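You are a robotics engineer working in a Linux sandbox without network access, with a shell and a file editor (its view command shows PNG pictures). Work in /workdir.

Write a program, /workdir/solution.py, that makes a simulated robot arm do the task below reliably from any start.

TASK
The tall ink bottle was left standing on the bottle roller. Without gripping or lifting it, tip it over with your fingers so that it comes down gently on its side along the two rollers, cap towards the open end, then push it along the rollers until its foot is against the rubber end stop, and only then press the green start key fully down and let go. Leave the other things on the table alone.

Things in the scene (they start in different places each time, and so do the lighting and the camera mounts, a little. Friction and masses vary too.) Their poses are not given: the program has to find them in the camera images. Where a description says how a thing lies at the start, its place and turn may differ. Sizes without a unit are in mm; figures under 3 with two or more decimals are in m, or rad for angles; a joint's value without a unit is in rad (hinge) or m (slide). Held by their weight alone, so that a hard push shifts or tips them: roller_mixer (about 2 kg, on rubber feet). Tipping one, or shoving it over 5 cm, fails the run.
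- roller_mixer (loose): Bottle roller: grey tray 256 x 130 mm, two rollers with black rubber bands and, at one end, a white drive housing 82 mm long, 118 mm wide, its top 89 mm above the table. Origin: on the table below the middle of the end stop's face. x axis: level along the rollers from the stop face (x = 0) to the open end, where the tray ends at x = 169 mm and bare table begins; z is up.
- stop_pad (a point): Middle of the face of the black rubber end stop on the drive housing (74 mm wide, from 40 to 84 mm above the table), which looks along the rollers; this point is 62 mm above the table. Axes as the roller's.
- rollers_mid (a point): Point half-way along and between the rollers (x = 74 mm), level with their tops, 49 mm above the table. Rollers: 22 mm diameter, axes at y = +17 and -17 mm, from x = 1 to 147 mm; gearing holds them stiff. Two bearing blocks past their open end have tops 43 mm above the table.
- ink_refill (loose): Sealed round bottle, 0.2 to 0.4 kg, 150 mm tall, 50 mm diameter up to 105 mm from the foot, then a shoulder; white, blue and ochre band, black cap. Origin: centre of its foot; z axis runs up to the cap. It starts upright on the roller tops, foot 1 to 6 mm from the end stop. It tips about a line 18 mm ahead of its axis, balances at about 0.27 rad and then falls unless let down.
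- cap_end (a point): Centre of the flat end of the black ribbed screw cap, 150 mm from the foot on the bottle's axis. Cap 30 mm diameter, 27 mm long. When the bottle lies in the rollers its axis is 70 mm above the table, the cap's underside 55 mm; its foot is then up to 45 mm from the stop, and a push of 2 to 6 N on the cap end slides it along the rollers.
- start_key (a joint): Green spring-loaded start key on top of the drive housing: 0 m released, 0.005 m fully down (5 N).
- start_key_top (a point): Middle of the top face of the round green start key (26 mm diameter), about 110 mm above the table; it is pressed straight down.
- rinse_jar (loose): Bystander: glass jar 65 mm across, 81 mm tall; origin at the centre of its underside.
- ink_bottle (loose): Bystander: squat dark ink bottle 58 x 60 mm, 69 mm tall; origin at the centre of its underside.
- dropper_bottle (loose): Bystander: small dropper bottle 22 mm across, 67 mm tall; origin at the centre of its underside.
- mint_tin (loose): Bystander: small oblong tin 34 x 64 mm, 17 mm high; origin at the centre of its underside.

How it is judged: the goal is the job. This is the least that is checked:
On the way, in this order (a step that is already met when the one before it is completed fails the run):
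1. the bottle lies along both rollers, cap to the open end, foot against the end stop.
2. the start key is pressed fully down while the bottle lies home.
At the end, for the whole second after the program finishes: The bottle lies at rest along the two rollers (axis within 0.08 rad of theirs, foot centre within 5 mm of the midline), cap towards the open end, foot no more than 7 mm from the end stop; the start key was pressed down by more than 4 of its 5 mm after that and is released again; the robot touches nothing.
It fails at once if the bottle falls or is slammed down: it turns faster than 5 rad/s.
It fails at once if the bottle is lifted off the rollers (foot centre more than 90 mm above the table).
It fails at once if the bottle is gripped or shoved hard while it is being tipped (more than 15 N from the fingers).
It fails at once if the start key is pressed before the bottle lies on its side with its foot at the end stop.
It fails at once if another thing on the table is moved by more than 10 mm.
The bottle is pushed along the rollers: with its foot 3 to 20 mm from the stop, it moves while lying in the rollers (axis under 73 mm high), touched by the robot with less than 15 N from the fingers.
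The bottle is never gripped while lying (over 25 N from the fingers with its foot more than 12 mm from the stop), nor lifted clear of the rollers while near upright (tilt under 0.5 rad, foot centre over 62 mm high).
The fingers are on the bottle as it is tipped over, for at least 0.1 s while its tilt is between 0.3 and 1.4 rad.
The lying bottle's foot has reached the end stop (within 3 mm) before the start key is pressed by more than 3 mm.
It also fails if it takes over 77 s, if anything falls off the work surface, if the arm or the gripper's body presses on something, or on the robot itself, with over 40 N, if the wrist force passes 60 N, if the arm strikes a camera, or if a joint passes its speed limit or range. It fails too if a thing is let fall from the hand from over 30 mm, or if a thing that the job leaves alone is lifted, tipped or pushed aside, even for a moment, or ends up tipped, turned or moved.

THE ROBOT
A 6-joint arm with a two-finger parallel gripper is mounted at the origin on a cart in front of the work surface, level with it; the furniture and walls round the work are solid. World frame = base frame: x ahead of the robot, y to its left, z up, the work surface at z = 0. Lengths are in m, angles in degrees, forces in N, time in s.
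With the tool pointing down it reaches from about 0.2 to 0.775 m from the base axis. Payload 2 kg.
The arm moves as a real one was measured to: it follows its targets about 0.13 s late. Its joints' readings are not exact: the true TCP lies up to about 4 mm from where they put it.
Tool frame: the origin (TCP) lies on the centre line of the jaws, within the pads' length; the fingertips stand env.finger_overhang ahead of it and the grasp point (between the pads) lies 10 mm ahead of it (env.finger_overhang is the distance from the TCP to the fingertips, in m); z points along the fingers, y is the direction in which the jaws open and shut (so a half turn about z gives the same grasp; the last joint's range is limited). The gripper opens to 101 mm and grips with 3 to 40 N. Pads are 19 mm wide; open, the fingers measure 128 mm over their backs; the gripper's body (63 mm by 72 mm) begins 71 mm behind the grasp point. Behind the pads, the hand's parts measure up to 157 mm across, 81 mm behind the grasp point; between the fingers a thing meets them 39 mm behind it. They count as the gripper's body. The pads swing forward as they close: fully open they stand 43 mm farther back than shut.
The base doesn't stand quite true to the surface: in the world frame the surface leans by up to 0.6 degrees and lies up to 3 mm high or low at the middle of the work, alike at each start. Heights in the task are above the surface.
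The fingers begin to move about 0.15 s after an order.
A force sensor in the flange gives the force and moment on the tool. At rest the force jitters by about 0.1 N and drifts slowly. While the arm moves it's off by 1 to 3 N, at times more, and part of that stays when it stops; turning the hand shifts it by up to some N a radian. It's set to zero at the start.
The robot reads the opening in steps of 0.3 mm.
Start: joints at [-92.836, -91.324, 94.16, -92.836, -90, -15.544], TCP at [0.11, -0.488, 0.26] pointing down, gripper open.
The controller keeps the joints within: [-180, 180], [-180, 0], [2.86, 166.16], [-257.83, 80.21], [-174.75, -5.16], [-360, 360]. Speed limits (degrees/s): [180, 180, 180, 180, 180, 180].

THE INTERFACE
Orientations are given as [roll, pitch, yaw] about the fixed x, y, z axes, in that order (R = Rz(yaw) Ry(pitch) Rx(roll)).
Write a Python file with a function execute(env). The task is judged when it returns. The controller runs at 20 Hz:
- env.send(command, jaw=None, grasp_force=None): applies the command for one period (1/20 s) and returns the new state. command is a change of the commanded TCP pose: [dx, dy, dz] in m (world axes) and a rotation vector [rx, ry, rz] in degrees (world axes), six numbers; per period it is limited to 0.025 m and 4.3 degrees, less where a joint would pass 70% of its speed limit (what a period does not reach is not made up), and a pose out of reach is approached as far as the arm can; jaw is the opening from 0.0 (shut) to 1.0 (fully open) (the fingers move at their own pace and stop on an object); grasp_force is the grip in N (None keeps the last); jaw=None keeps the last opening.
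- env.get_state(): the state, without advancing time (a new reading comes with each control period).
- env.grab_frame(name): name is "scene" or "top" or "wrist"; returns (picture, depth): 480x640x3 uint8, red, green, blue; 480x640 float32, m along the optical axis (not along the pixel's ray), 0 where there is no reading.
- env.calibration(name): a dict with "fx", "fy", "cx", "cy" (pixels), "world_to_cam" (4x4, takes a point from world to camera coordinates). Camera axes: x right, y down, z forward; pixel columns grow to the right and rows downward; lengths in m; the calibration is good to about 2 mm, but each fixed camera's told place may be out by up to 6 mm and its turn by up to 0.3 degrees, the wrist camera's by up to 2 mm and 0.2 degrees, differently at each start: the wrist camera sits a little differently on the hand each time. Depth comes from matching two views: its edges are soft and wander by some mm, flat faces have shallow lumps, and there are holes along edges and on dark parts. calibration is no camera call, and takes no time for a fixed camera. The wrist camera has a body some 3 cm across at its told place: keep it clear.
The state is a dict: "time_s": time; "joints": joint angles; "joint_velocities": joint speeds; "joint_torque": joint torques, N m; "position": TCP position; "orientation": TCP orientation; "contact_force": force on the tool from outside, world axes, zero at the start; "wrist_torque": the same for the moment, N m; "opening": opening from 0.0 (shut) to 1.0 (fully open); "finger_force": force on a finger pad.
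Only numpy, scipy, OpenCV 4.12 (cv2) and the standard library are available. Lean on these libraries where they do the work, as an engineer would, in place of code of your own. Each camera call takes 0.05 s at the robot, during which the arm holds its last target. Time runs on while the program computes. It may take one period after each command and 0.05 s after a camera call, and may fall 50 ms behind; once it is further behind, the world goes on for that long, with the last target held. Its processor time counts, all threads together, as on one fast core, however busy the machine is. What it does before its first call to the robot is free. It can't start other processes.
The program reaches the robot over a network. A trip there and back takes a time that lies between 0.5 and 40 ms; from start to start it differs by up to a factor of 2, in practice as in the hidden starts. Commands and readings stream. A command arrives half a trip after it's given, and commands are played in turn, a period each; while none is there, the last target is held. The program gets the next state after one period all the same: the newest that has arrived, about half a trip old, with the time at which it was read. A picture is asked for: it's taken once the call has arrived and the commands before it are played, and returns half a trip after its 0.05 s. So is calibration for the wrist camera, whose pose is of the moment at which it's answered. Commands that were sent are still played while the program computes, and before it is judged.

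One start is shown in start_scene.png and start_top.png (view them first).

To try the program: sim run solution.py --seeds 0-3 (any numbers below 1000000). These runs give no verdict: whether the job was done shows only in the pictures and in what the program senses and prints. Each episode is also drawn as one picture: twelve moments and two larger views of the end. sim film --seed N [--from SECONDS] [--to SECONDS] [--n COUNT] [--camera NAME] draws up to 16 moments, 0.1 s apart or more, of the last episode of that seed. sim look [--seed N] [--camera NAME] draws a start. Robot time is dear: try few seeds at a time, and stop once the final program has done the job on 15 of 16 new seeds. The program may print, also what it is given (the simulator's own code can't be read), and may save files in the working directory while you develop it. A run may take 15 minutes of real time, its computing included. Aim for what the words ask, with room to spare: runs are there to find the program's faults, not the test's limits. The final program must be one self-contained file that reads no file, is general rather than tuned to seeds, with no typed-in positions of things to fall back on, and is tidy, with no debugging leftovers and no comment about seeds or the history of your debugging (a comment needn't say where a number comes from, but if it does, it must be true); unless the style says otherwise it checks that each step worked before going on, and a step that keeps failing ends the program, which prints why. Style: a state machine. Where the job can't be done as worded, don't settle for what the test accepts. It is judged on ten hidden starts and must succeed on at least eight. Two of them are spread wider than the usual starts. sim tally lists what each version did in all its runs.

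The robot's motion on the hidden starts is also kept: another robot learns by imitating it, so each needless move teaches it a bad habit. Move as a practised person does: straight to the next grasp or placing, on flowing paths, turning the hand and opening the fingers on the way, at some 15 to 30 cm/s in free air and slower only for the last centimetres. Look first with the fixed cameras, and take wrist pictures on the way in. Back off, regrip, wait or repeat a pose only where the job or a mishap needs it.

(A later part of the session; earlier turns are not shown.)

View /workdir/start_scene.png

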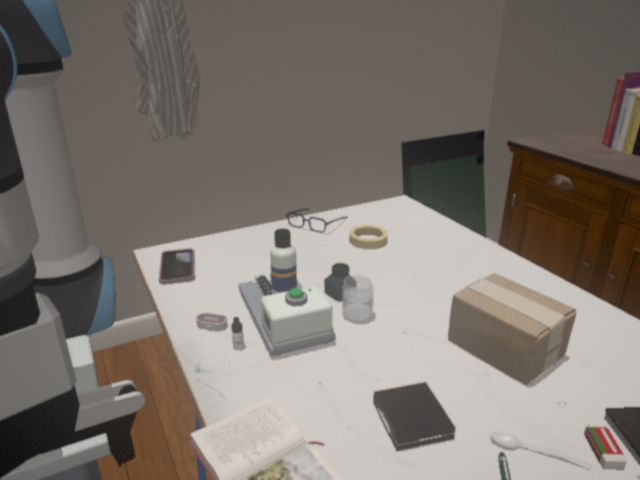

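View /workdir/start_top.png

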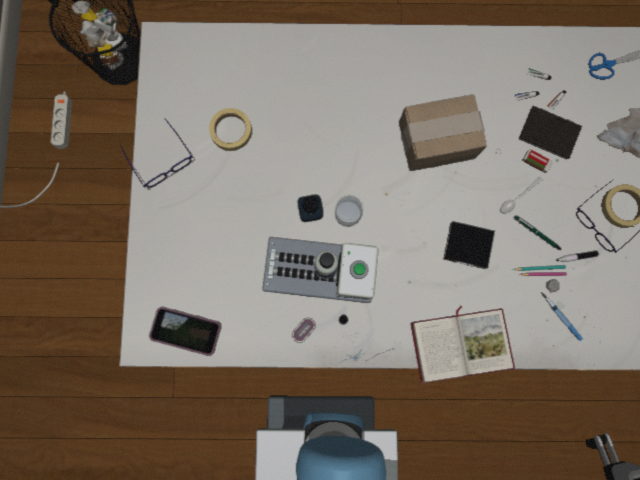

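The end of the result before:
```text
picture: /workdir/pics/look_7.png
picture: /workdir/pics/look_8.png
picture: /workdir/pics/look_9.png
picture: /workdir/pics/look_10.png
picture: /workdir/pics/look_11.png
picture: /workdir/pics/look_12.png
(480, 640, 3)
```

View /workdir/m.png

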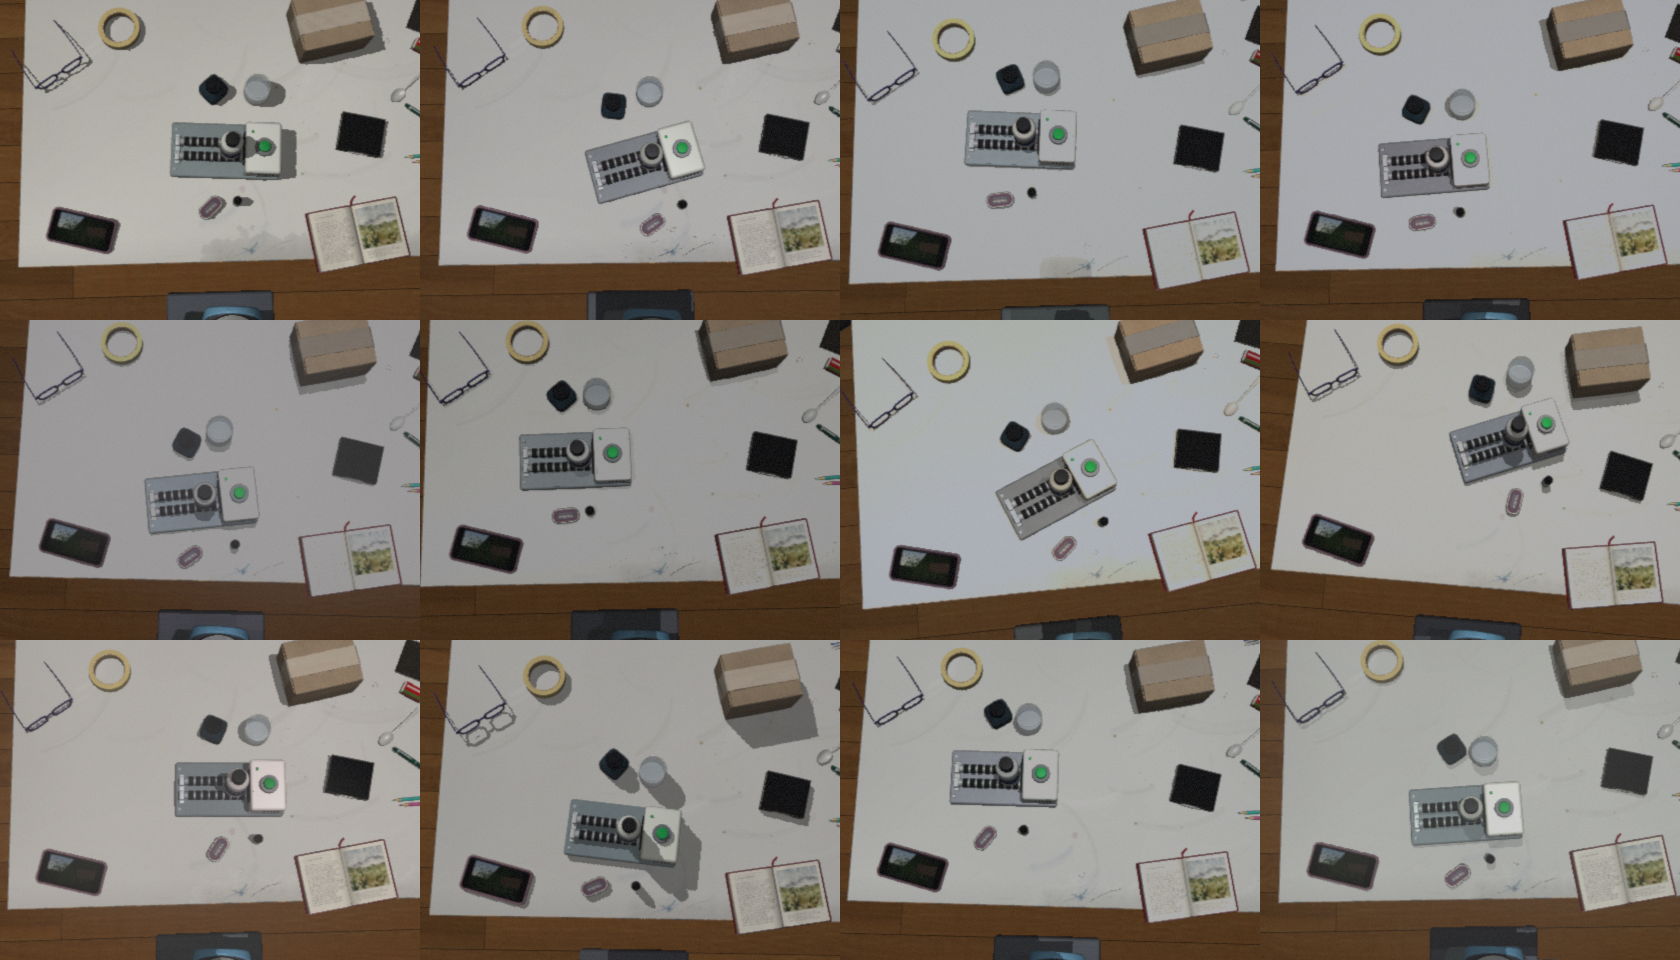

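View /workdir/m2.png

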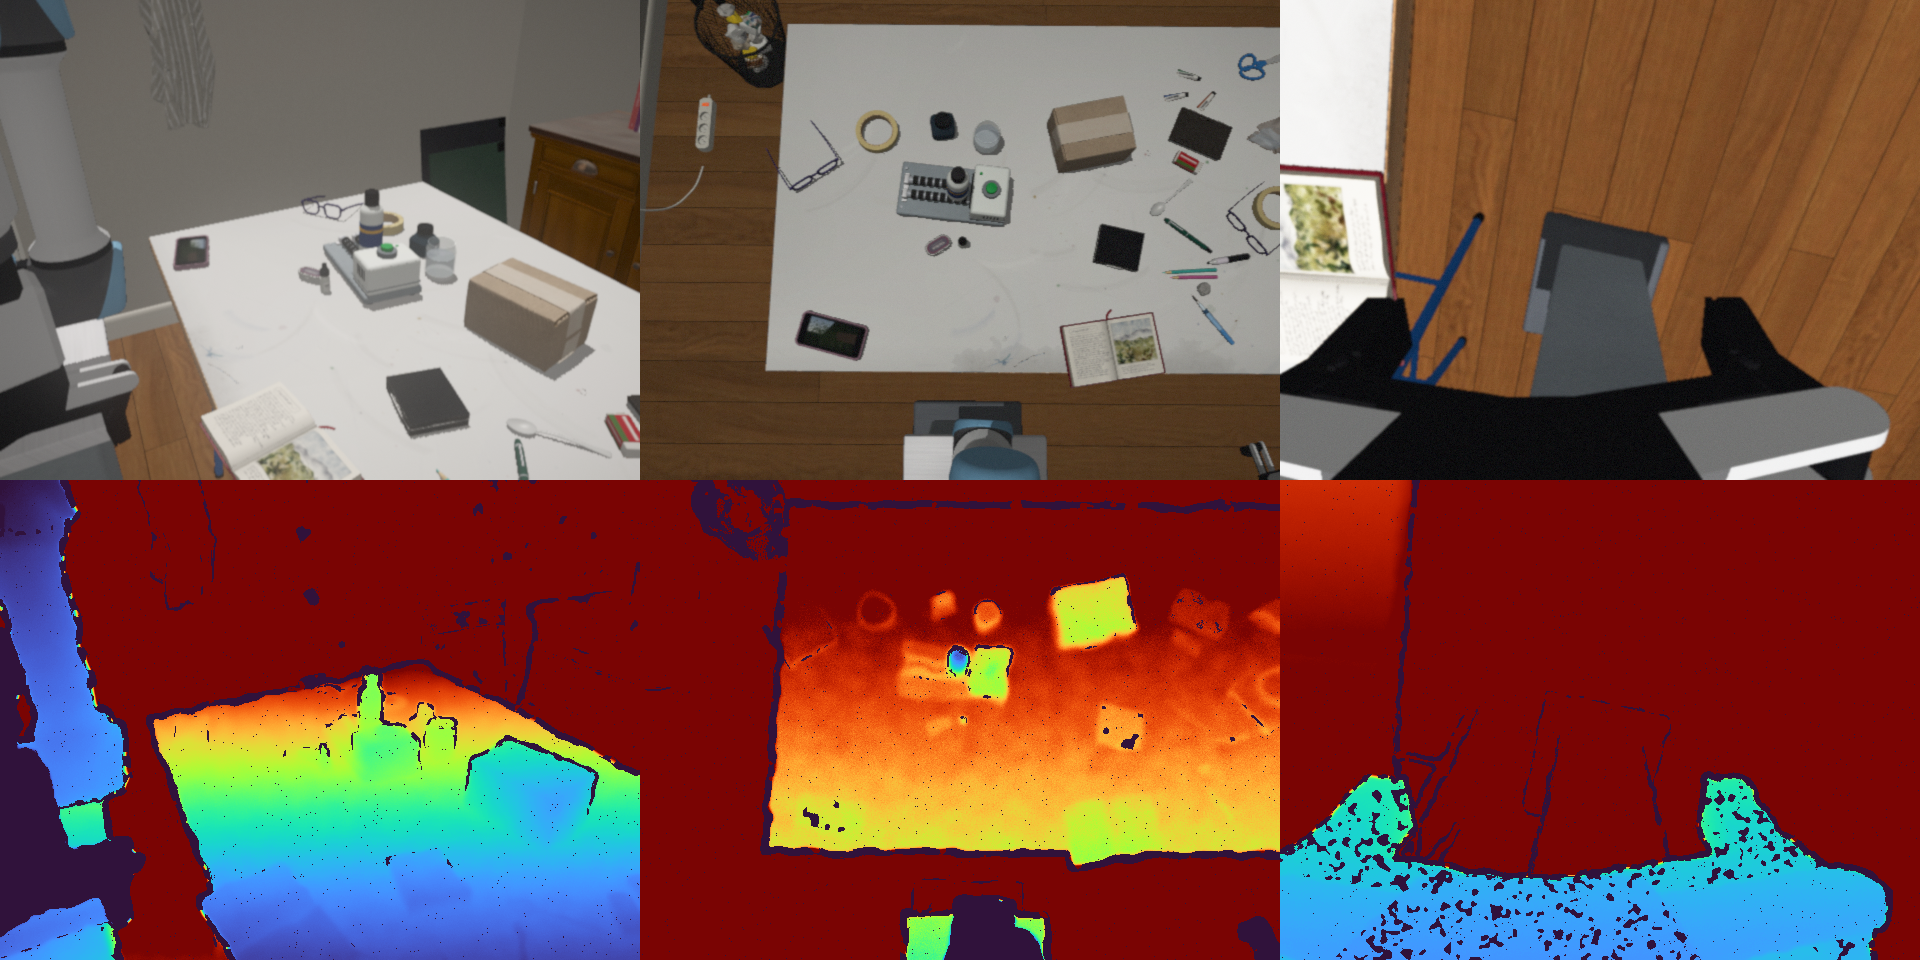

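```bash
cd /workdir; cat > grab2.py <<'E'
import numpy as np, pickle, cv2
from scipy.spatial.transform import Rotation as Rot
def cloud(z,c):
    v,u=np.mgrid[:480,:640]
    p=np.stack([(u-c['cx'])/c['fx']*z,(v-c['cy'])/c['fy']*z,z],-1)
    T=np.linalg.inv(c['world_to_cam']); return p@T[:3,:3].T+T[:3,3]
def execute(env):
    d={}
    for n in ("scene","top"):
        d[n]=(env.grab_frame(n),env.calibration(n))
    (im,z),c=d['top']; P=cloud(z,c); h=cv2.cvtColor(im,cv2.COLOR_RGB2HSV)
    g=(h[...,0]>50)&(h[...,0]<90)&(h[...,1]>110)&(z>0)&(abs(P[...,2]-.105)<.025)
    k=np.median(P[g],0)
    r=np.linalg.norm(P[...,:2]-k[:2],axis=-1)
    b=np.median(P[(r<.11)&(P[...,2]>.15)&(z>0)],0)
    yaw=np.arctan2(*(b-k)[1::-1]); print(k,b,np.degrees(yaw))
    s=env.get_state(); p0=s['position']; R0=Rot.from_euler('xyz',s['orientation'],degrees=True)
    p1=np.r_[b[:2],.27]; R1=Rot.from_euler('xyz',[np.pi,0,yaw-np.pi/2]); rv=(R1*R0.inv()).as_rotvec(degrees=True)
    t=np.linspace(0,1,60); t=t*t*(3-2*t)
    for x in np.diff(t): s=env.send(np.r_[(p1-p0)*x,rv*x],jaw=.45)
    print(s['time_s']); env.grab_frame('wrist'); print(env.get_state()['time_s']); env.calibration('wrist'); print(env.get_state()['time_s'])
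    for i in range(8): s=env.send(np.zeros(6)); print(s['time_s'],(s['position']-p1).round(4))
    for j in (.45,.3,0):
        o=[]
        for i in range(14): s=env.send(np.zeros(6),jaw=j); o.append(round(s['opening'],3))
        print(o,s['finger_force'],env.finger_overhang)
        d['w%g'%j]=(env.grab_frame('wrist'),env.calibration('wrist'),s)
        d['s%g'%j]=(env.grab_frame('scene'),env.calibration('scene'),s)
    print(s)
    pickle.dump(d,open('data/h_%d.pkl'%(int(abs(c['world_to_cam'][0][3])*1e6)),'wb'))
E
sim run grab2.py --seeds 8-9; ls data pics
```

```text
seed 8: ran (7.53 s)
  peaks (forces smoothed over 0.04 s; joint_speed as a share of its limit): {'wrist_N': 0.44, 'joint_speed': 0.26}
  printed:
    [ 0.54867489 -0.07082737  0.10842574] [ 0.51368351 -0.00167678  0.18074275] 116.84019226481645
    3.0917
    3.175
    3.1917
    3.2417 [-0.0005 -0.0005 -0.0001]
    3.2917 [-0.0002 -0.0002 -0.    ]
    3.3417 [-0.0001 -0.0001 -0.    ]
    3.3917 [-0. -0. -0.]
    3.4417 [-0. -0. -0.]
    3.4917 [-0. -0. -0.]
    3.5417 [-0. -0. -0.]
    3.5917 [-0. -0. -0.]
    [0.449, 0.449, 0.449, 0.449, 0.449, 0.449, 0.449, 0.449, 0.449, 0.449, 0.449, 0.449, 0.449, 0.449] 0.0 0.025
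    [0.449, 0.449, 0.449, 0.431, 0.368, 0.308, 0.3, 0.3, 0.3, 0.3, 0.3, 0.3, 0.3, 0.3] 0.0 0.025
    [0.3, 0.3, 0.3, 0.279, 0.219, 0.157, 0.094, 0.029, 0.0, 0.0, -0.0, -0.0, -0.0, -0.0] 0.0 0.025
    {'time_s': 6.05, 'joints': array([-15.30828637, -89.45842157,  90.84520862, -91.38699751,
           -90.00021046, -42.14883806]), 'joint_velocities': array([ 0.02021565, -0.02779051,  0.15349867,  0.04108395, -0.05532338,
           -0.11093044]), 'joint_torque': array([ 1.20896607e-01, -2.29840549e+01, -2.25332691e+01, -2.40185679e+00,
            8.91459442e-03, -6.01191375e-03]), 'position': array([ 0.51368585, -0.00168026,  0.26999734]), 'orientation': array([ 1.79999703e+02, -1.48048090e-05,  2.68405517e+01]), 'contact_force': array([ 7.46809304,  2.00046517, -0.05619061]), 'wrist_torque': array([-0.00144763, -0.01934788, -0.05471602]), 'finger_force': 0.0, 'opening': -0.0}
seed 9: ran (7.63 s, 0.07 s of it while the program computed)
  peaks (forces smoothed over 0.04 s; joint_speed as a share of its limit): {'wrist_N': 0.48, 'joint_speed': 0.25}
  printed:
    [ 0.67452174 -0.12704259  0.10306198] [ 0.63693777 -0.05379534  0.17136178] 117.1628561993333
    3.1667
    3.2417
    3.275
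    3.325 [-0.0005 -0.0004 -0.0001]
    3.375 [-0.0002 -0.0002 -0.0001]
    3.425 [-0.0001 -0.0001 -0.    ]
    3.475 [-0. -0. -0.]
    3.525 [-0. -0. -0.]
    3.575 [-0. -0. -0.]
    3.625 [-0. -0. -0.]
    3.675 [-0. -0. -0.]
    [0.449, 0.449, 0.449, 0.449, 0.449, 0.449, 0.449, 0.449, 0.449, 0.449, 0.449, 0.449, 0.449, 0.449] 0.0 0.025
    [0.449, 0.449, 0.449, 0.431, 0.368, 0.308, 0.3, 0.3, 0.3, 0.3, 0.3, 0.3, 0.3, 0.3] 0.0 0.025
    [0.3, 0.3, 0.3, 0.279, 0.219, 0.157, 0.094, 0.029, 0.0, 0.0, -0.0, -0.0, -0.0, -0.0] 0.0 0.025
    {'time_s': 6.1417, 'joints': array([-16.9288402 , -71.73752451,  69.9973371 , -88.26002304,
           -90.00021046, -44.09116498]), 'joint_velocities': array([-0.0339698 ,  0.07398514, -0.111287  , -0.08521758, -0.05554739,
            0.03981832]), 'joint_torque': array([ 2.22231782e-01, -3.65549591e+01, -2.25264460e+01, -2.39593148e+00,
            1.07901451e-02, -1.61108195e-03]), 'position': array([ 0.63693798, -0.05379838,  0.2700005 ]), 'orientation': array([ 1.79999702e+02, -4.72092409e-06,  2.71623248e+01]), 'contact_force': array([-2.61571665,  2.67823005, -0.80605647]), 'wrist_torque': array([-0.02030854, -0.03495528, -0.03237636]), 'finger_force': 0.0, 'opening': -0.0}
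seed 8 drawn, picture: /workdir/pics/film_4_8.png
seed 9 drawn, picture: /workdir/pics/film_4_9.png
2 run
data:
g_44848.pkl
g_49715.pkl
h_6474.pkl
h_89300.pkl

pics:
film_4_8.png
film_4_9.png
look_1.png
look_10.png
look_11.png
look_12.png
look_2.png
look_3.png
look_4.png
look_5.png
look_6.png
look_7.png
look_8.png
look_9.png
```

```bash
cd /workdir; python3 -c "
import cv2,numpy as np,pickle
r=[]
for f in ('h_6474','h_89300'):
    d=pickle.load(open('data/%s.pkl'%f,'rb'))
    p,z=d['w0.45'][0]
    r.append(np.hstack([p[...,::-1],cv2.applyColorMap((np.clip((z-.1)/.4,0,1)*255).astype('u1'),cv2.COLORMAP_TURBO),d['w0'][0][0][...,::-1]]))
r.append(np.hstack([d[k][0][0][...,::-1] for k in ('s0.45','s0.3','s0')]))
cv2.imwrite('m2.png',np.vstack(r))
"
```

View /workdir/m2.png

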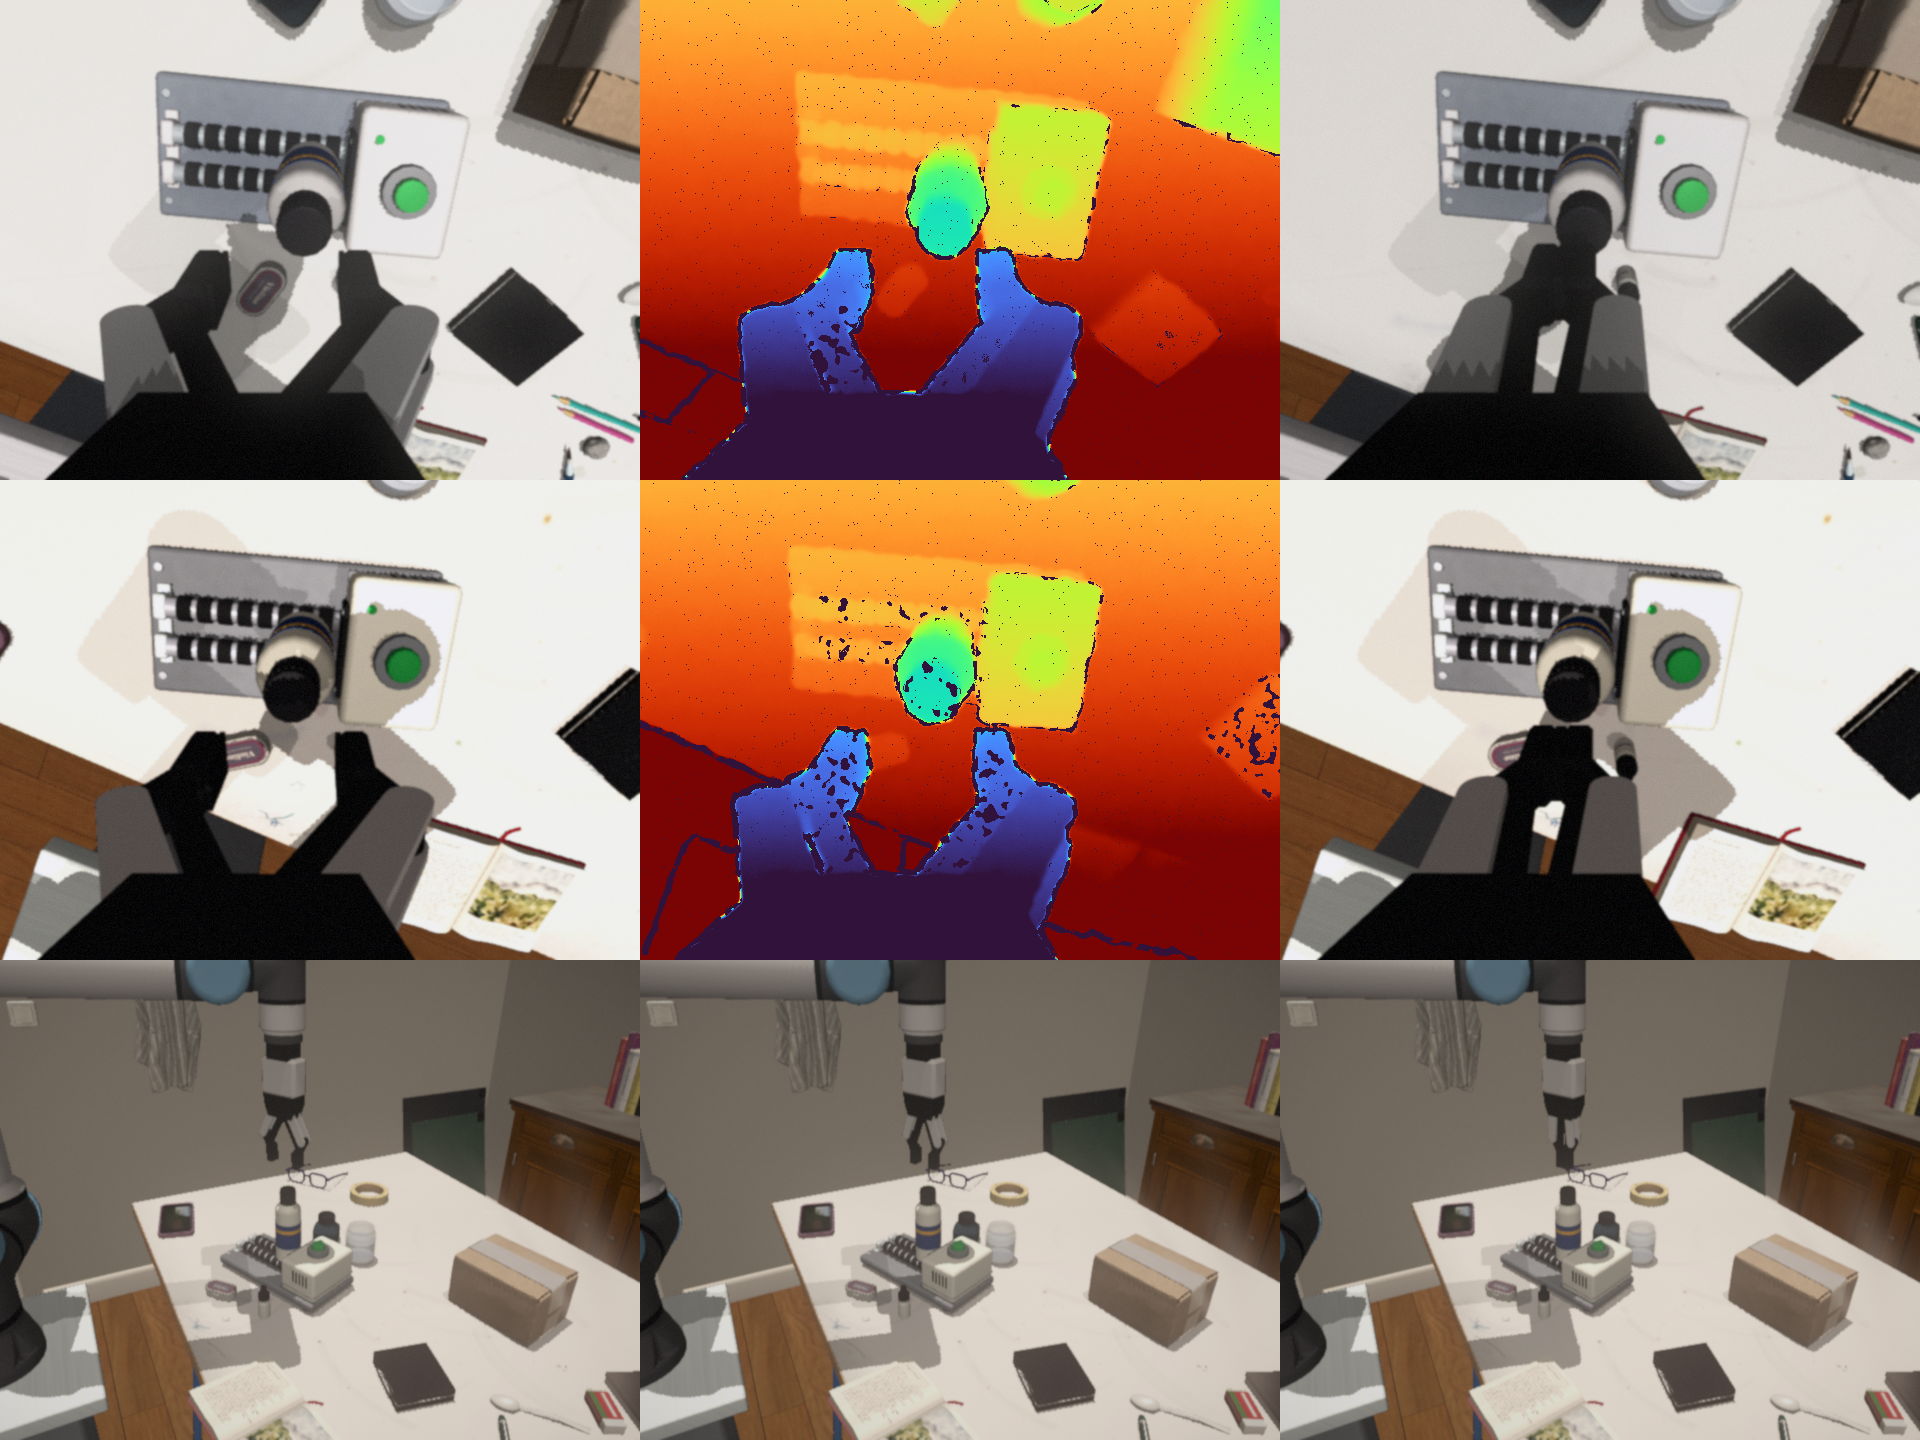

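```bash
cd /workdir; cat > an.py <<'E'
import cv2,numpy as np,pickle
from grab2 import cloud,Rot
from scipy.optimize import least_squares
rows=[]
for f in ('h_6474','h_89300'):
    d=pickle.load(open('data/%s.pkl'%f,'rb'))
    for key in ('w0.45','top'):
        (im,z),c=d[key][:2]; P=cloud(z,c); ok=z>0
        m=ok&(abs(P[...,2])<.012)&(np.linalg.norm(P[...,:2]-d['w0'][2]['position'][:2],axis=-1)<.3); Q=P[m]
        for t in (.005,.003,.002,.002):
            a=np.linalg.lstsq(np.c_[Q[:,:2],np.ones(len(Q))],Q[:,2],rcond=None)[0]; e=P[m][:,2]-P[m][:,:2]@a[:2]-a[2]; Q=P[m][abs(e)<t]
        H=P[...,2]-P[...,:2]@a[:2]-a[2]
        h=cv2.cvtColor(im,cv2.COLOR_RGB2HSV)
        g=(h[...,0]>50)&(h[...,0]<90)&(h[...,1]>90)&ok&(abs(H-.108)<.012); k=P[g].mean(0)
        print(f,key,'plane',a.round(4),'z0',(k[:2]@a[:2]+a[2]).round(4),'key',k.round(4),np.median(H[g]),np.median(h[g],0))
        m=ok&(abs(H-.089)<.006)&(np.linalg.norm(P[...,:2]-k[:2],axis=-1)<.09)
        m=cv2.morphologyEx(m.astype('u1'),cv2.MORPH_OPEN,np.ones((3,3)));n,l,st,_=cv2.connectedComponentsWithStats(m);m=l==1+st[1:,4].argmax()
        r=cv2.minAreaRect((P[m][:,:2]*1000).astype('f4'));print(r,np.median(H[m]))
        yaw=np.radians(r[2]+90); ex=np.array([np.cos(yaw),np.sin(yaw)]);ey=np.array([-ex[1],ex[0]]);o=np.array(r[0])/1000+ex*.044
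        X=(P[...,:2]-o)@ex;Y=(P[...,:2]-o)@ey
        cp=ok&(abs(H-.199)<.004)&(np.hypot(X-.03,Y)<.03)
        print('key',X[g].mean(),Y[g].mean(),'cap',X[cp].mean(),Y[cp].mean(),np.median(H[cp]),cp.sum())
        m=ok&(H<.21)&(X>-.11)&(X<.19)&(abs(Y)<.08); i=np.argsort(H[m])
        A=np.zeros((480,900,3),'u1');B=A.copy();col=cv2.applyColorMap((np.clip(H[m]/.12,0,1)*255).astype('u1'),cv2.COLORMAP_TURBO)[:,0]
        for u,v,c1,c2 in zip(((X[m]+.11)*3000)[i].astype(int),((.08-Y[m])*3000)[i].astype(int),im[m][i],col[i]):
            rr=2 if key!='top' else 4
            cv2.circle(A,(u,v),rr,c1[::-1].tolist(),-1);cv2.circle(B,(u,v),rr,c2.tolist(),-1)
        for I in (A,B):
            for y in (-17,0,17,65,-65): cv2.line(I,(0,240+3*y),(900,240+3*y),(0,0,255),1)
            for x in (0,147,169,-87): cv2.line(I,(330+3*x,0),(330+3*x,480),(0,0,255),1)
        rows.append(np.hstack([A,B]))
        print('tray',np.median(H[ok&(abs(X-.1)<.04)&(abs(abs(Y)-.05)<.006)]))
cv2.imwrite('m.png',np.vstack(rows[:3]))
rows=[]
for f in ('h_6474','h_89300'):
  d=pickle.load(open('data/%s.pkl'%f,'rb'));rr=[]
  for key in ('w0.45','w0.3','w0'):
    (im,z),c,s=d[key];P=cloud(z,c)[(z>0)&(z<.215)];R=Rot.from_euler('xyz',s['orientation'],degrees=True)
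    T=R.inv().apply(P-s['position'])*1000
    A=np.zeros((600,600,3),'u1')
    for t in range(0,600,50): cv2.line(A,(t,0),(t,600),(70,70,70));cv2.line(A,(0,t),(600,t),(70,70,70))
    cv2.circle(A,(300,400),4,(0,0,255))
    m=(abs(T[:,1])<59)&(T[:,2]>-79)&(T[:,2]<39)
    A[(T[m,2]*5+400).astype(int),(T[m,1]*5+300).astype(int)]=cv2.applyColorMap((np.clip((T[m,0]+10)/40,0,1)*255).astype('u1'),cv2.COLORMAP_TURBO)[:,0]
    rr.append(A)
  print(R.inv().apply(np.linalg.inv(c['world_to_cam'])[:3,3]-s['position']))
  rows.append(np.hstack(rr))
cv2.imwrite('m2.png',np.vstack(rows))
E
python3 an.py
```

View /workdir/m.png

View /workdir/m2.png

```text
h_6474 w0.45 plane [-0.0016 -0.006   0.0004] z0 0.0002 key [ 0.6666 -0.1314  0.1103] 0.11052609453464429 [ 66. 151. 193.]
((665.260986328125, -128.93869018554688), (117.04972076416016, 85.63131713867188), 21.68682289123535) 0.08976465260152722
key -0.04677485800205356 -0.00028975797936735 cap 0.028728334292410753 -0.0009397899225139417 0.20060532400108919 2114
tray 0.024635802510657865
h_6474 top plane [-0.0012 -0.0074 -0.0044] z0 -0.0043 key [ 0.675  -0.1274  0.103 ] 0.10722372684959539 [ 68. 173. 149.]
((642.4126586914062, -133.4600067138672), (83.21417236328125, 58.851558685302734), 80.4560317993164) 0.08943945120299676
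key -0.07518512887754158 -0.011349222076905214 cap nan nan nan 0
tray 0.0029198344693928038
h_89300 w0.45 plane [-0.004  -0.0082  0.0013] z0 -0.0003 key [ 0.547  -0.0704  0.1098] 0.11060435252752648 [ 67. 197. 119.]
((546.1046752929688, -68.06151580810547), (116.17584228515625, 86.57696533203125), 22.8806095123291) 0.08971074088364579
key -0.04653773147222839 5.6899272542812265e-05 cap 0.03021995396234783 -0.0028234703312004813 0.2005140261722693 1866
tray 0.02460759261569133
h_89300 top plane [-0.0026 -0.006   0.0034] z0 0.0024 key [ 0.5475 -0.072   0.1081] 0.10619657132490835 [ 68. 180. 153.]
((546.4033203125, -72.10001373291016), (105.76316833496094, 74.25416564941406), 23.64484405517578) 0.08904359585669225
key -0.044316641614777844 -0.0010304260006003452 cap 0.032362098710189725 -0.0014781113581319575 0.1965933276595792 34
tray 0.024860761342984854
[ 0.08108441  0.01503414 -0.14900779]
[ 0.08108149  0.01503418 -0.14901133]
/workdir/an.py:22: RuntimeWarning: Mean of empty slice.
  print('key',X[g].mean(),Y[g].mean(),'cap',X[cp].mean(),Y[cp].mean(),np.median(H[cp]),cp.sum())
numpy/_core/_methods.py:144: RuntimeWarning: invalid value encountered in scalar divide
  ret = ret.dtype.type(ret / rcount)
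numpy/_core/fromnumeric.py:3860: RuntimeWarning: Mean of empty slice.
  return _methods._mean(a, axis=axis, dtype=dtype,
```

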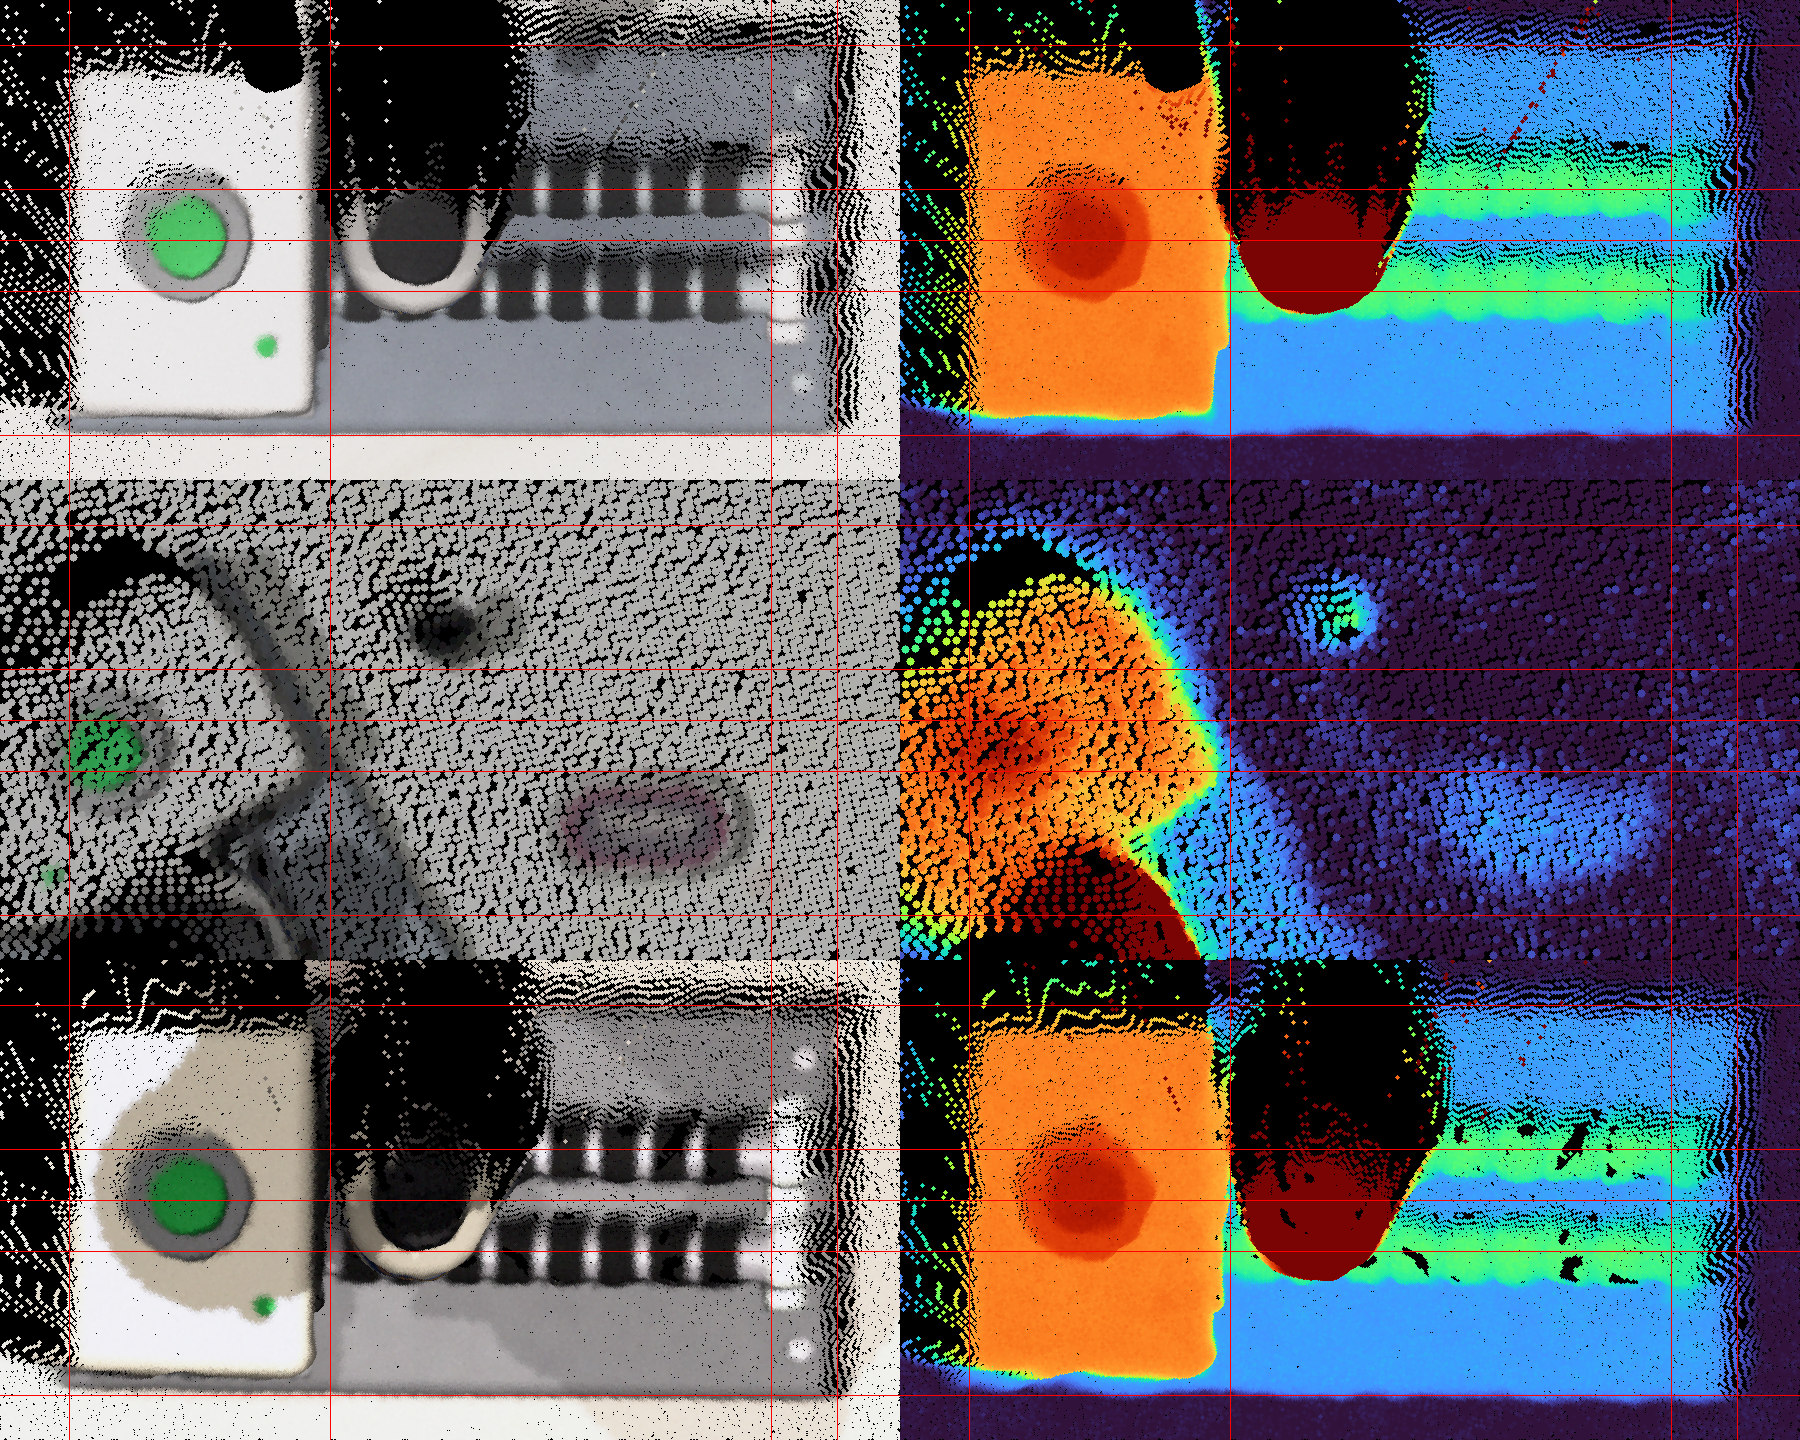

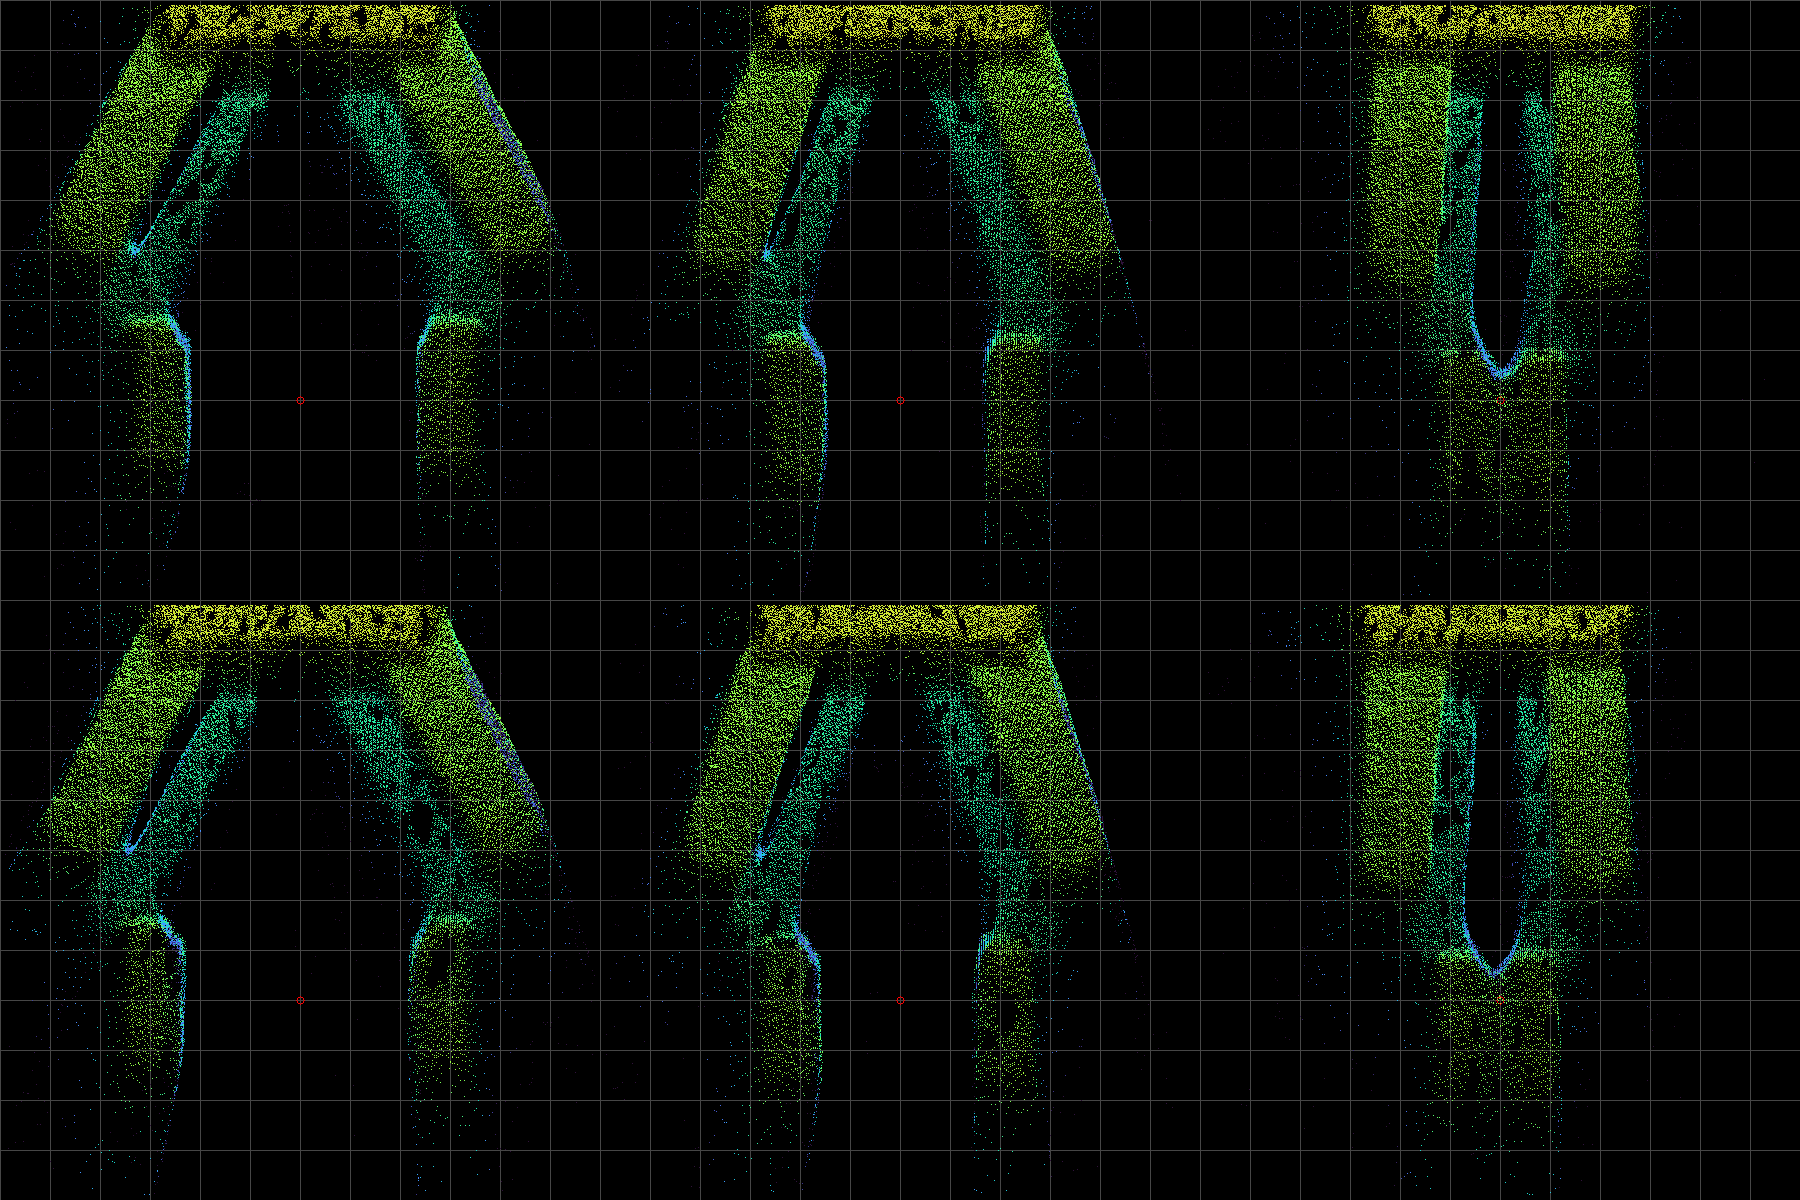

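```bash
cd /workdir; cat > kin.py <<'E'
import numpy as np
from scipy.spatial.transform import Rotation as Rot
from scipy.optimize import least_squares
D=[.1625,0,0,.1333,.0997,.0996];A=[0,-.425,-.3922,0,0,0];AL=[np.pi/2,0,0,np.pi/2,-np.pi/2,0]
def fk(q,all=False):
    T=np.diag([-1.,-1,1,1]);L=[]
    for t,d,a,al in zip(np.radians(q),D,A,AL):
        c,s,ca,sa=np.cos(t),np.sin(t),np.cos(al),np.sin(al)
        T=T@np.array([[c,-s*ca,s*sa,a*c],[s,c*ca,-c*sa,a*s],[0,sa,ca,d],[0,0,0,1]]);L.append(T)
    return L if all else T
q=[-16.9288402,-71.73752451,69.9973371,-88.26002304,-90,-44.09116498]
T=fk(q);print(T[:3,3],fk([-92.836,-91.324,94.16,-92.836,-90,-15.544])[:3,3]);L=T[2,3]-.27
Rt=T[:3,:3].T@Rot.from_euler('xyz',[180,0,27.16],degrees=True).as_matrix();print(L)
def ik(p,R,q):
    def f(q):
        T=fk(q);return np.r_[T[:3,3]+L*T[:3,2]-p,.3*Rot.from_matrix(T[:3,:3]@Rt@R.T).as_rotvec()]
    r=least_squares(f,q,method='lm');return r.x,np.abs(r.fun).max()
for x,y in ((.38,-.1),(.38,.1),(.55,0),(.7,-.1),(.7,.1)):
  for yaw in (60,75,90,125):
    for b in (0,20,35):
        q0=np.array(q);Q=[];E=0;zm=9
        F=Rot.from_euler('z',yaw,degrees=True)
        for th in np.linspace(0,1,7):
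            t=th*np.pi/2;p=np.array([x,y,0])+F.apply([.03+.02*(1-np.cos(t))+.175*np.sin(t),0,.049+.035*np.sin(t)+.15*np.cos(t)])
            R=(F*Rot.from_euler('y',62*th,degrees=True)*Rot.from_euler('x',-b,degrees=True)*Rot.from_euler('xyz',[180,0,-90],degrees=True)).as_matrix()
            q0,e=ik(p,R,q0);Q.append(q0);E=max(E,e);zm=min(zm,fk(q0,1)[3][2,3])
        print(x,y,yaw,b,Q[0].round(),Q[-1].round(),'z%.2f'%zm,'FAIL' if E>1e-4 else '')
E
python3 kin.py
```

```text
[ 0.63663799 -0.05443759  0.47840357] [ 0.10930848 -0.48760505  0.46838152]
0.20840357254145658
0.38 -0.1 60 0 [ -30. -105.  114. -100.  -90.    0.] [  17.  -48.   73.  -62. -127.   66.] z0.31 
0.38 -0.1 60 20 [ -30. -119.  131. -122.  -90.    0.] [  23.  -56.   90.  -79. -141.   64.] z0.29 
0.38 -0.1 60 35 [ -30. -127.  143. -141.  -90.    0.] [  27.  -61.  104.  -97. -151.   58.] z0.26 
0.38 -0.1 75 0 [ -30. -106.  115.  -99.  -90.  -15.] [  25.  -57.   91.  -73. -133.   60.] z0.31 
0.38 -0.1 75 20 [ -36. -122.  132. -119.  -83.  -20.] [  30.  -65.  108.  -94. -146.   54.] z0.28 
0.38 -0.1 75 35 [ -44. -135.  144. -131.  -74.  -25.] [  34.  -68.  122. -120. -155.   42.] z0.24 
0.38 -0.1 90 0 [ -31. -107.  116.  -99.  -90.  -31.] [  32.  -67.  108.  -85. -138.   53.] z0.30 
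0.38 -0.1 90 20 [ -42. -123.  131. -113.  -77.  -41.] [  38.  -74.  125. -113. -150.   42.] z0.27 
0.38 -0.1 90 35 [ -57. -138.  142. -115.  -61.  -52.] [  40.  -73.  139. -152. -157.   22.] z0.21 
0.38 -0.1 125 0 [ -33. -110.  118.  -98.  -90.  -68.] [  48.  -94.  148. -121. -149.   27.] z0.27 
0.38 -0.1 125 20 [ -52. -120.  126.  -98.  -70.  -87.] [  51.  -85.  167. -185. -153.   -4.] z0.20 
0.38 -0.1 125 35 [ -67. -125.  131.  -88.  -56. -105.] [ -30. -133.  200. -224.  -78.  -78.] z0.11 FAIL
0.38 0.1 60 0 [  -1. -103.  113. -100.  -90.   29.] [  31.  -29.   37.  -39. -115.   75.] z0.31 
0.38 0.1 60 20 [   8. -111.  125. -121. -102.   37.] [  37.  -38.   56.  -53. -130.   76.] z0.30 
0.38 0.1 60 35 [  17. -112.  134. -138. -115.   41.] [  41.  -44.   70.  -64. -141.   76.] z0.28 
0.38 0.1 75 0 [  -1. -104.  114. -100.  -90.   14.] [  39.  -39.   56.  -51. -121.   71.] z0.31 
0.38 0.1 75 20 [   5. -115.  128. -123.  -97.   18.] [  45.  -47.   74.  -65. -135.   71.] z0.30 
0.38 0.1 75 35 [  10. -119.  139. -143. -104.   21.] [  49.  -52.   87.  -79. -146.   68.] z0.27 
0.38 0.1 90 0 [  -0. -105.  114. -100.  -90.   -1.] [  47.  -48.   74.  -62. -127.   66.] z0.31 
0.38 0.1 90 20 [  -1. -119.  131. -122.  -90.   -1.] [  53.  -56.   91.  -79. -141.   63.] z0.29 
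0.38 0.1 90 35 [  -1. -127.  143. -141.  -89.   -1.] [  56.  -61.  105.  -97. -151.   57.] z0.26 
0.38 0.1 125 0 [  -1. -107.  116.  -99.  -90.  -36.] [  64.  -71.  114.  -90. -140.   50.] z0.30 
0.38 0.1 125 20 [ -15. -124.  131. -111.  -75.  -48.] [  70.  -78.  132. -121. -151.   37.] z0.26 
0.38 0.1 125 35 [ -31. -137.  141. -109.  -58.  -62.] [  72.  -73.  146. -165. -157.   13.] z0.20 
0.55 0 60 0 [ -11.  -81.   92. -101.  -90.   19.] [  20.  -11.    0.  -28. -126.   66.] z0.31 FAIL
0.55 0 60 20 [  -7.  -90.  110. -128.  -98.   22.] [  25.  -28.   37.  -52. -139.   65.] z0.29 
0.55 0 60 35 [  -3.  -93.  122. -151. -105.   23.] [  28.  -38.   62.  -76. -151.   59.] z0.26 
0.55 0 75 0 [ -11.  -82.   93. -101.  -90.    4.] [  26.  -29.   39.  -48. -132.   62.] z0.31 
0.55 0 75 20 [ -10.  -93.  113. -130.  -92.    5.] [  30.  -43.   69.  -77. -146.   54.] z0.28 
0.55 0 75 35 [  -9.  -97.  126. -154.  -94.    5.] [  33.  -49.   88. -107. -156.   40.] z0.24 
0.55 0 90 0 [ -11.  -83.   95. -101.  -90.  -11.] [  32.  -45.   69.  -70. -139.   53.] z0.30 
0.55 0 90 20 [ -14.  -95.  115. -129.  -85.  -13.] [  35.  -55.   94. -104. -151.   38.] z0.26 
0.55 0 90 35 [ -16. -101.  129. -152.  -81.  -13.] [  37.  -56.  110. -148. -157.   13.] z0.20 
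0.55 0 125 0 [ -12.  -86.   97. -102.  -90.  -47.] [  41.  -71.  125. -133. -151.   13.] z0.25 
0.55 0 125 20 [ -22.  -96.  113. -118.  -73.  -55.] [  40.  -65.  141. -197. -149.  -25.] z0.17 
0.55 0 125 35 [ -31. -101.  125. -129.  -58.  -61.] [  35.  -55.  149. -240. -136.  -47.] z0.12 
0.7 -0.1 60 0 [-17. -60.  63. -93. -90.  13.] [  12.  -10.    0.  -44. -136.   52.] z0.30 FAIL
0.7 -0.1 60 20 [ -14.  -71.   87. -125.  -95.   15.] [  15.   -8.   -0.  -48. -147.   50.] z0.28 FAIL
0.7 -0.1 60 35 [ -12.  -75.  101. -150. -100.   15.] [  17.  -27.   44.  -88. -156.   39.] z0.24 
0.7 -0.1 75 0 [-17. -61.  65. -94. -90.  -2.] [  16.   -9.    0.  -39. -140.   50.] z0.30 FAIL
0.7 -0.1 75 20 [ -17.  -73.   90. -127.  -89.   -2.] [  19.  -34.   55.  -89. -151.   35.] z0.26 
0.7 -0.1 75 35 [ -17.  -77.  105. -153.  -89.   -2.] [  20.  -39.   77. -136. -157.    8.] z0.19 
0.7 -0.1 90 0 [-17. -62.  66. -94. -90. -17.] [  20.  -37.   57.  -77. -146.   38.] z0.28 
0.7 -0.1 90 20 [ -20.  -74.   91. -126.  -83.  -18.] [  22.  -46.   86. -131. -154.    9.] z0.22 
0.7 -0.1 90 35 [ -22.  -79.  107. -151.  -77.  -19.] [  21.  -45.   99. -179. -152.  -22.] z0.15 
0.7 -0.1 125 0 [-17. -64.  70. -96. -90. -52.] [  22.  -60.  120. -174. -149.  -27.] z0.19 
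0.7 -0.1 125 20 [ -25.  -74.   88. -115.  -73.  -59.] [  16.  -57.  133. -219. -132.  -53.] z0.14 
0.7 -0.1 125 35 [ -32.  -77.  100. -128.  -58.  -62.] [   6.  -53.  141. -243. -111.  -64.] z0.11 
0.7 0.1 60 0 [ -1. -58.  61. -93. -90.  29.] [   23. -4331.  9000. -4727.  -131.    56.] z0.32 FAIL
0.7 0.1 60 20 [   4.  -68.   82. -121. -101.   32.] [  27.   -9.   -0.  -51. -144.   53.] z0.28 FAIL
0.7 0.1 60 35 [   8.  -71.   95. -143. -111.   33.] [  29.   -7.   -0.  -55. -152.   51.] z0.26 FAIL
0.7 0.1 75 0 [ -0. -60.  63. -93. -90.  15.] [  28.  -10.    0.  -44. -136.   52.] z0.31 FAIL
0.7 0.1 75 20 [   2.  -71.   87. -125.  -96.   16.] [  31.   -8.    0.  -48. -147.   50.] z0.28 FAIL
0.7 0.1 75 35 [   4.  -74.  101. -150. -101.   16.] [  33.  -25.   40.  -83. -156.   41.] z0.24 
0.7 0.1 90 0 [ -0. -61.  64. -94. -90.  -0.] [  32.  -10.   -0.  -40. -140.   50.] z0.30 FAIL
0.7 0.1 90 20 [  -0.  -73.   90. -127.  -90.   -0.] [  35.  -32.   52.  -85. -151.   37.] z0.26 
0.7 0.1 90 35 [  -0.  -77.  105. -153.  -90.   -0.] [  36.  -39.   75. -132. -157.   11.] z0.19 
0.7 0.1 125 0 [ -1. -63.  68. -95. -90. -36.] [  39.  -54.   96. -125. -152.    8.] z0.24 
0.7 0.1 125 20 [  -7.  -75.   91. -122.  -77.  -40.] [  38.  -53.  113. -184. -148.  -28.] z0.16 
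0.7 0.1 125 35 [ -12.  -79.  105. -142.  -65.  -41.] [  34.  -50.  122. -218. -136.  -48.] z0.12
```

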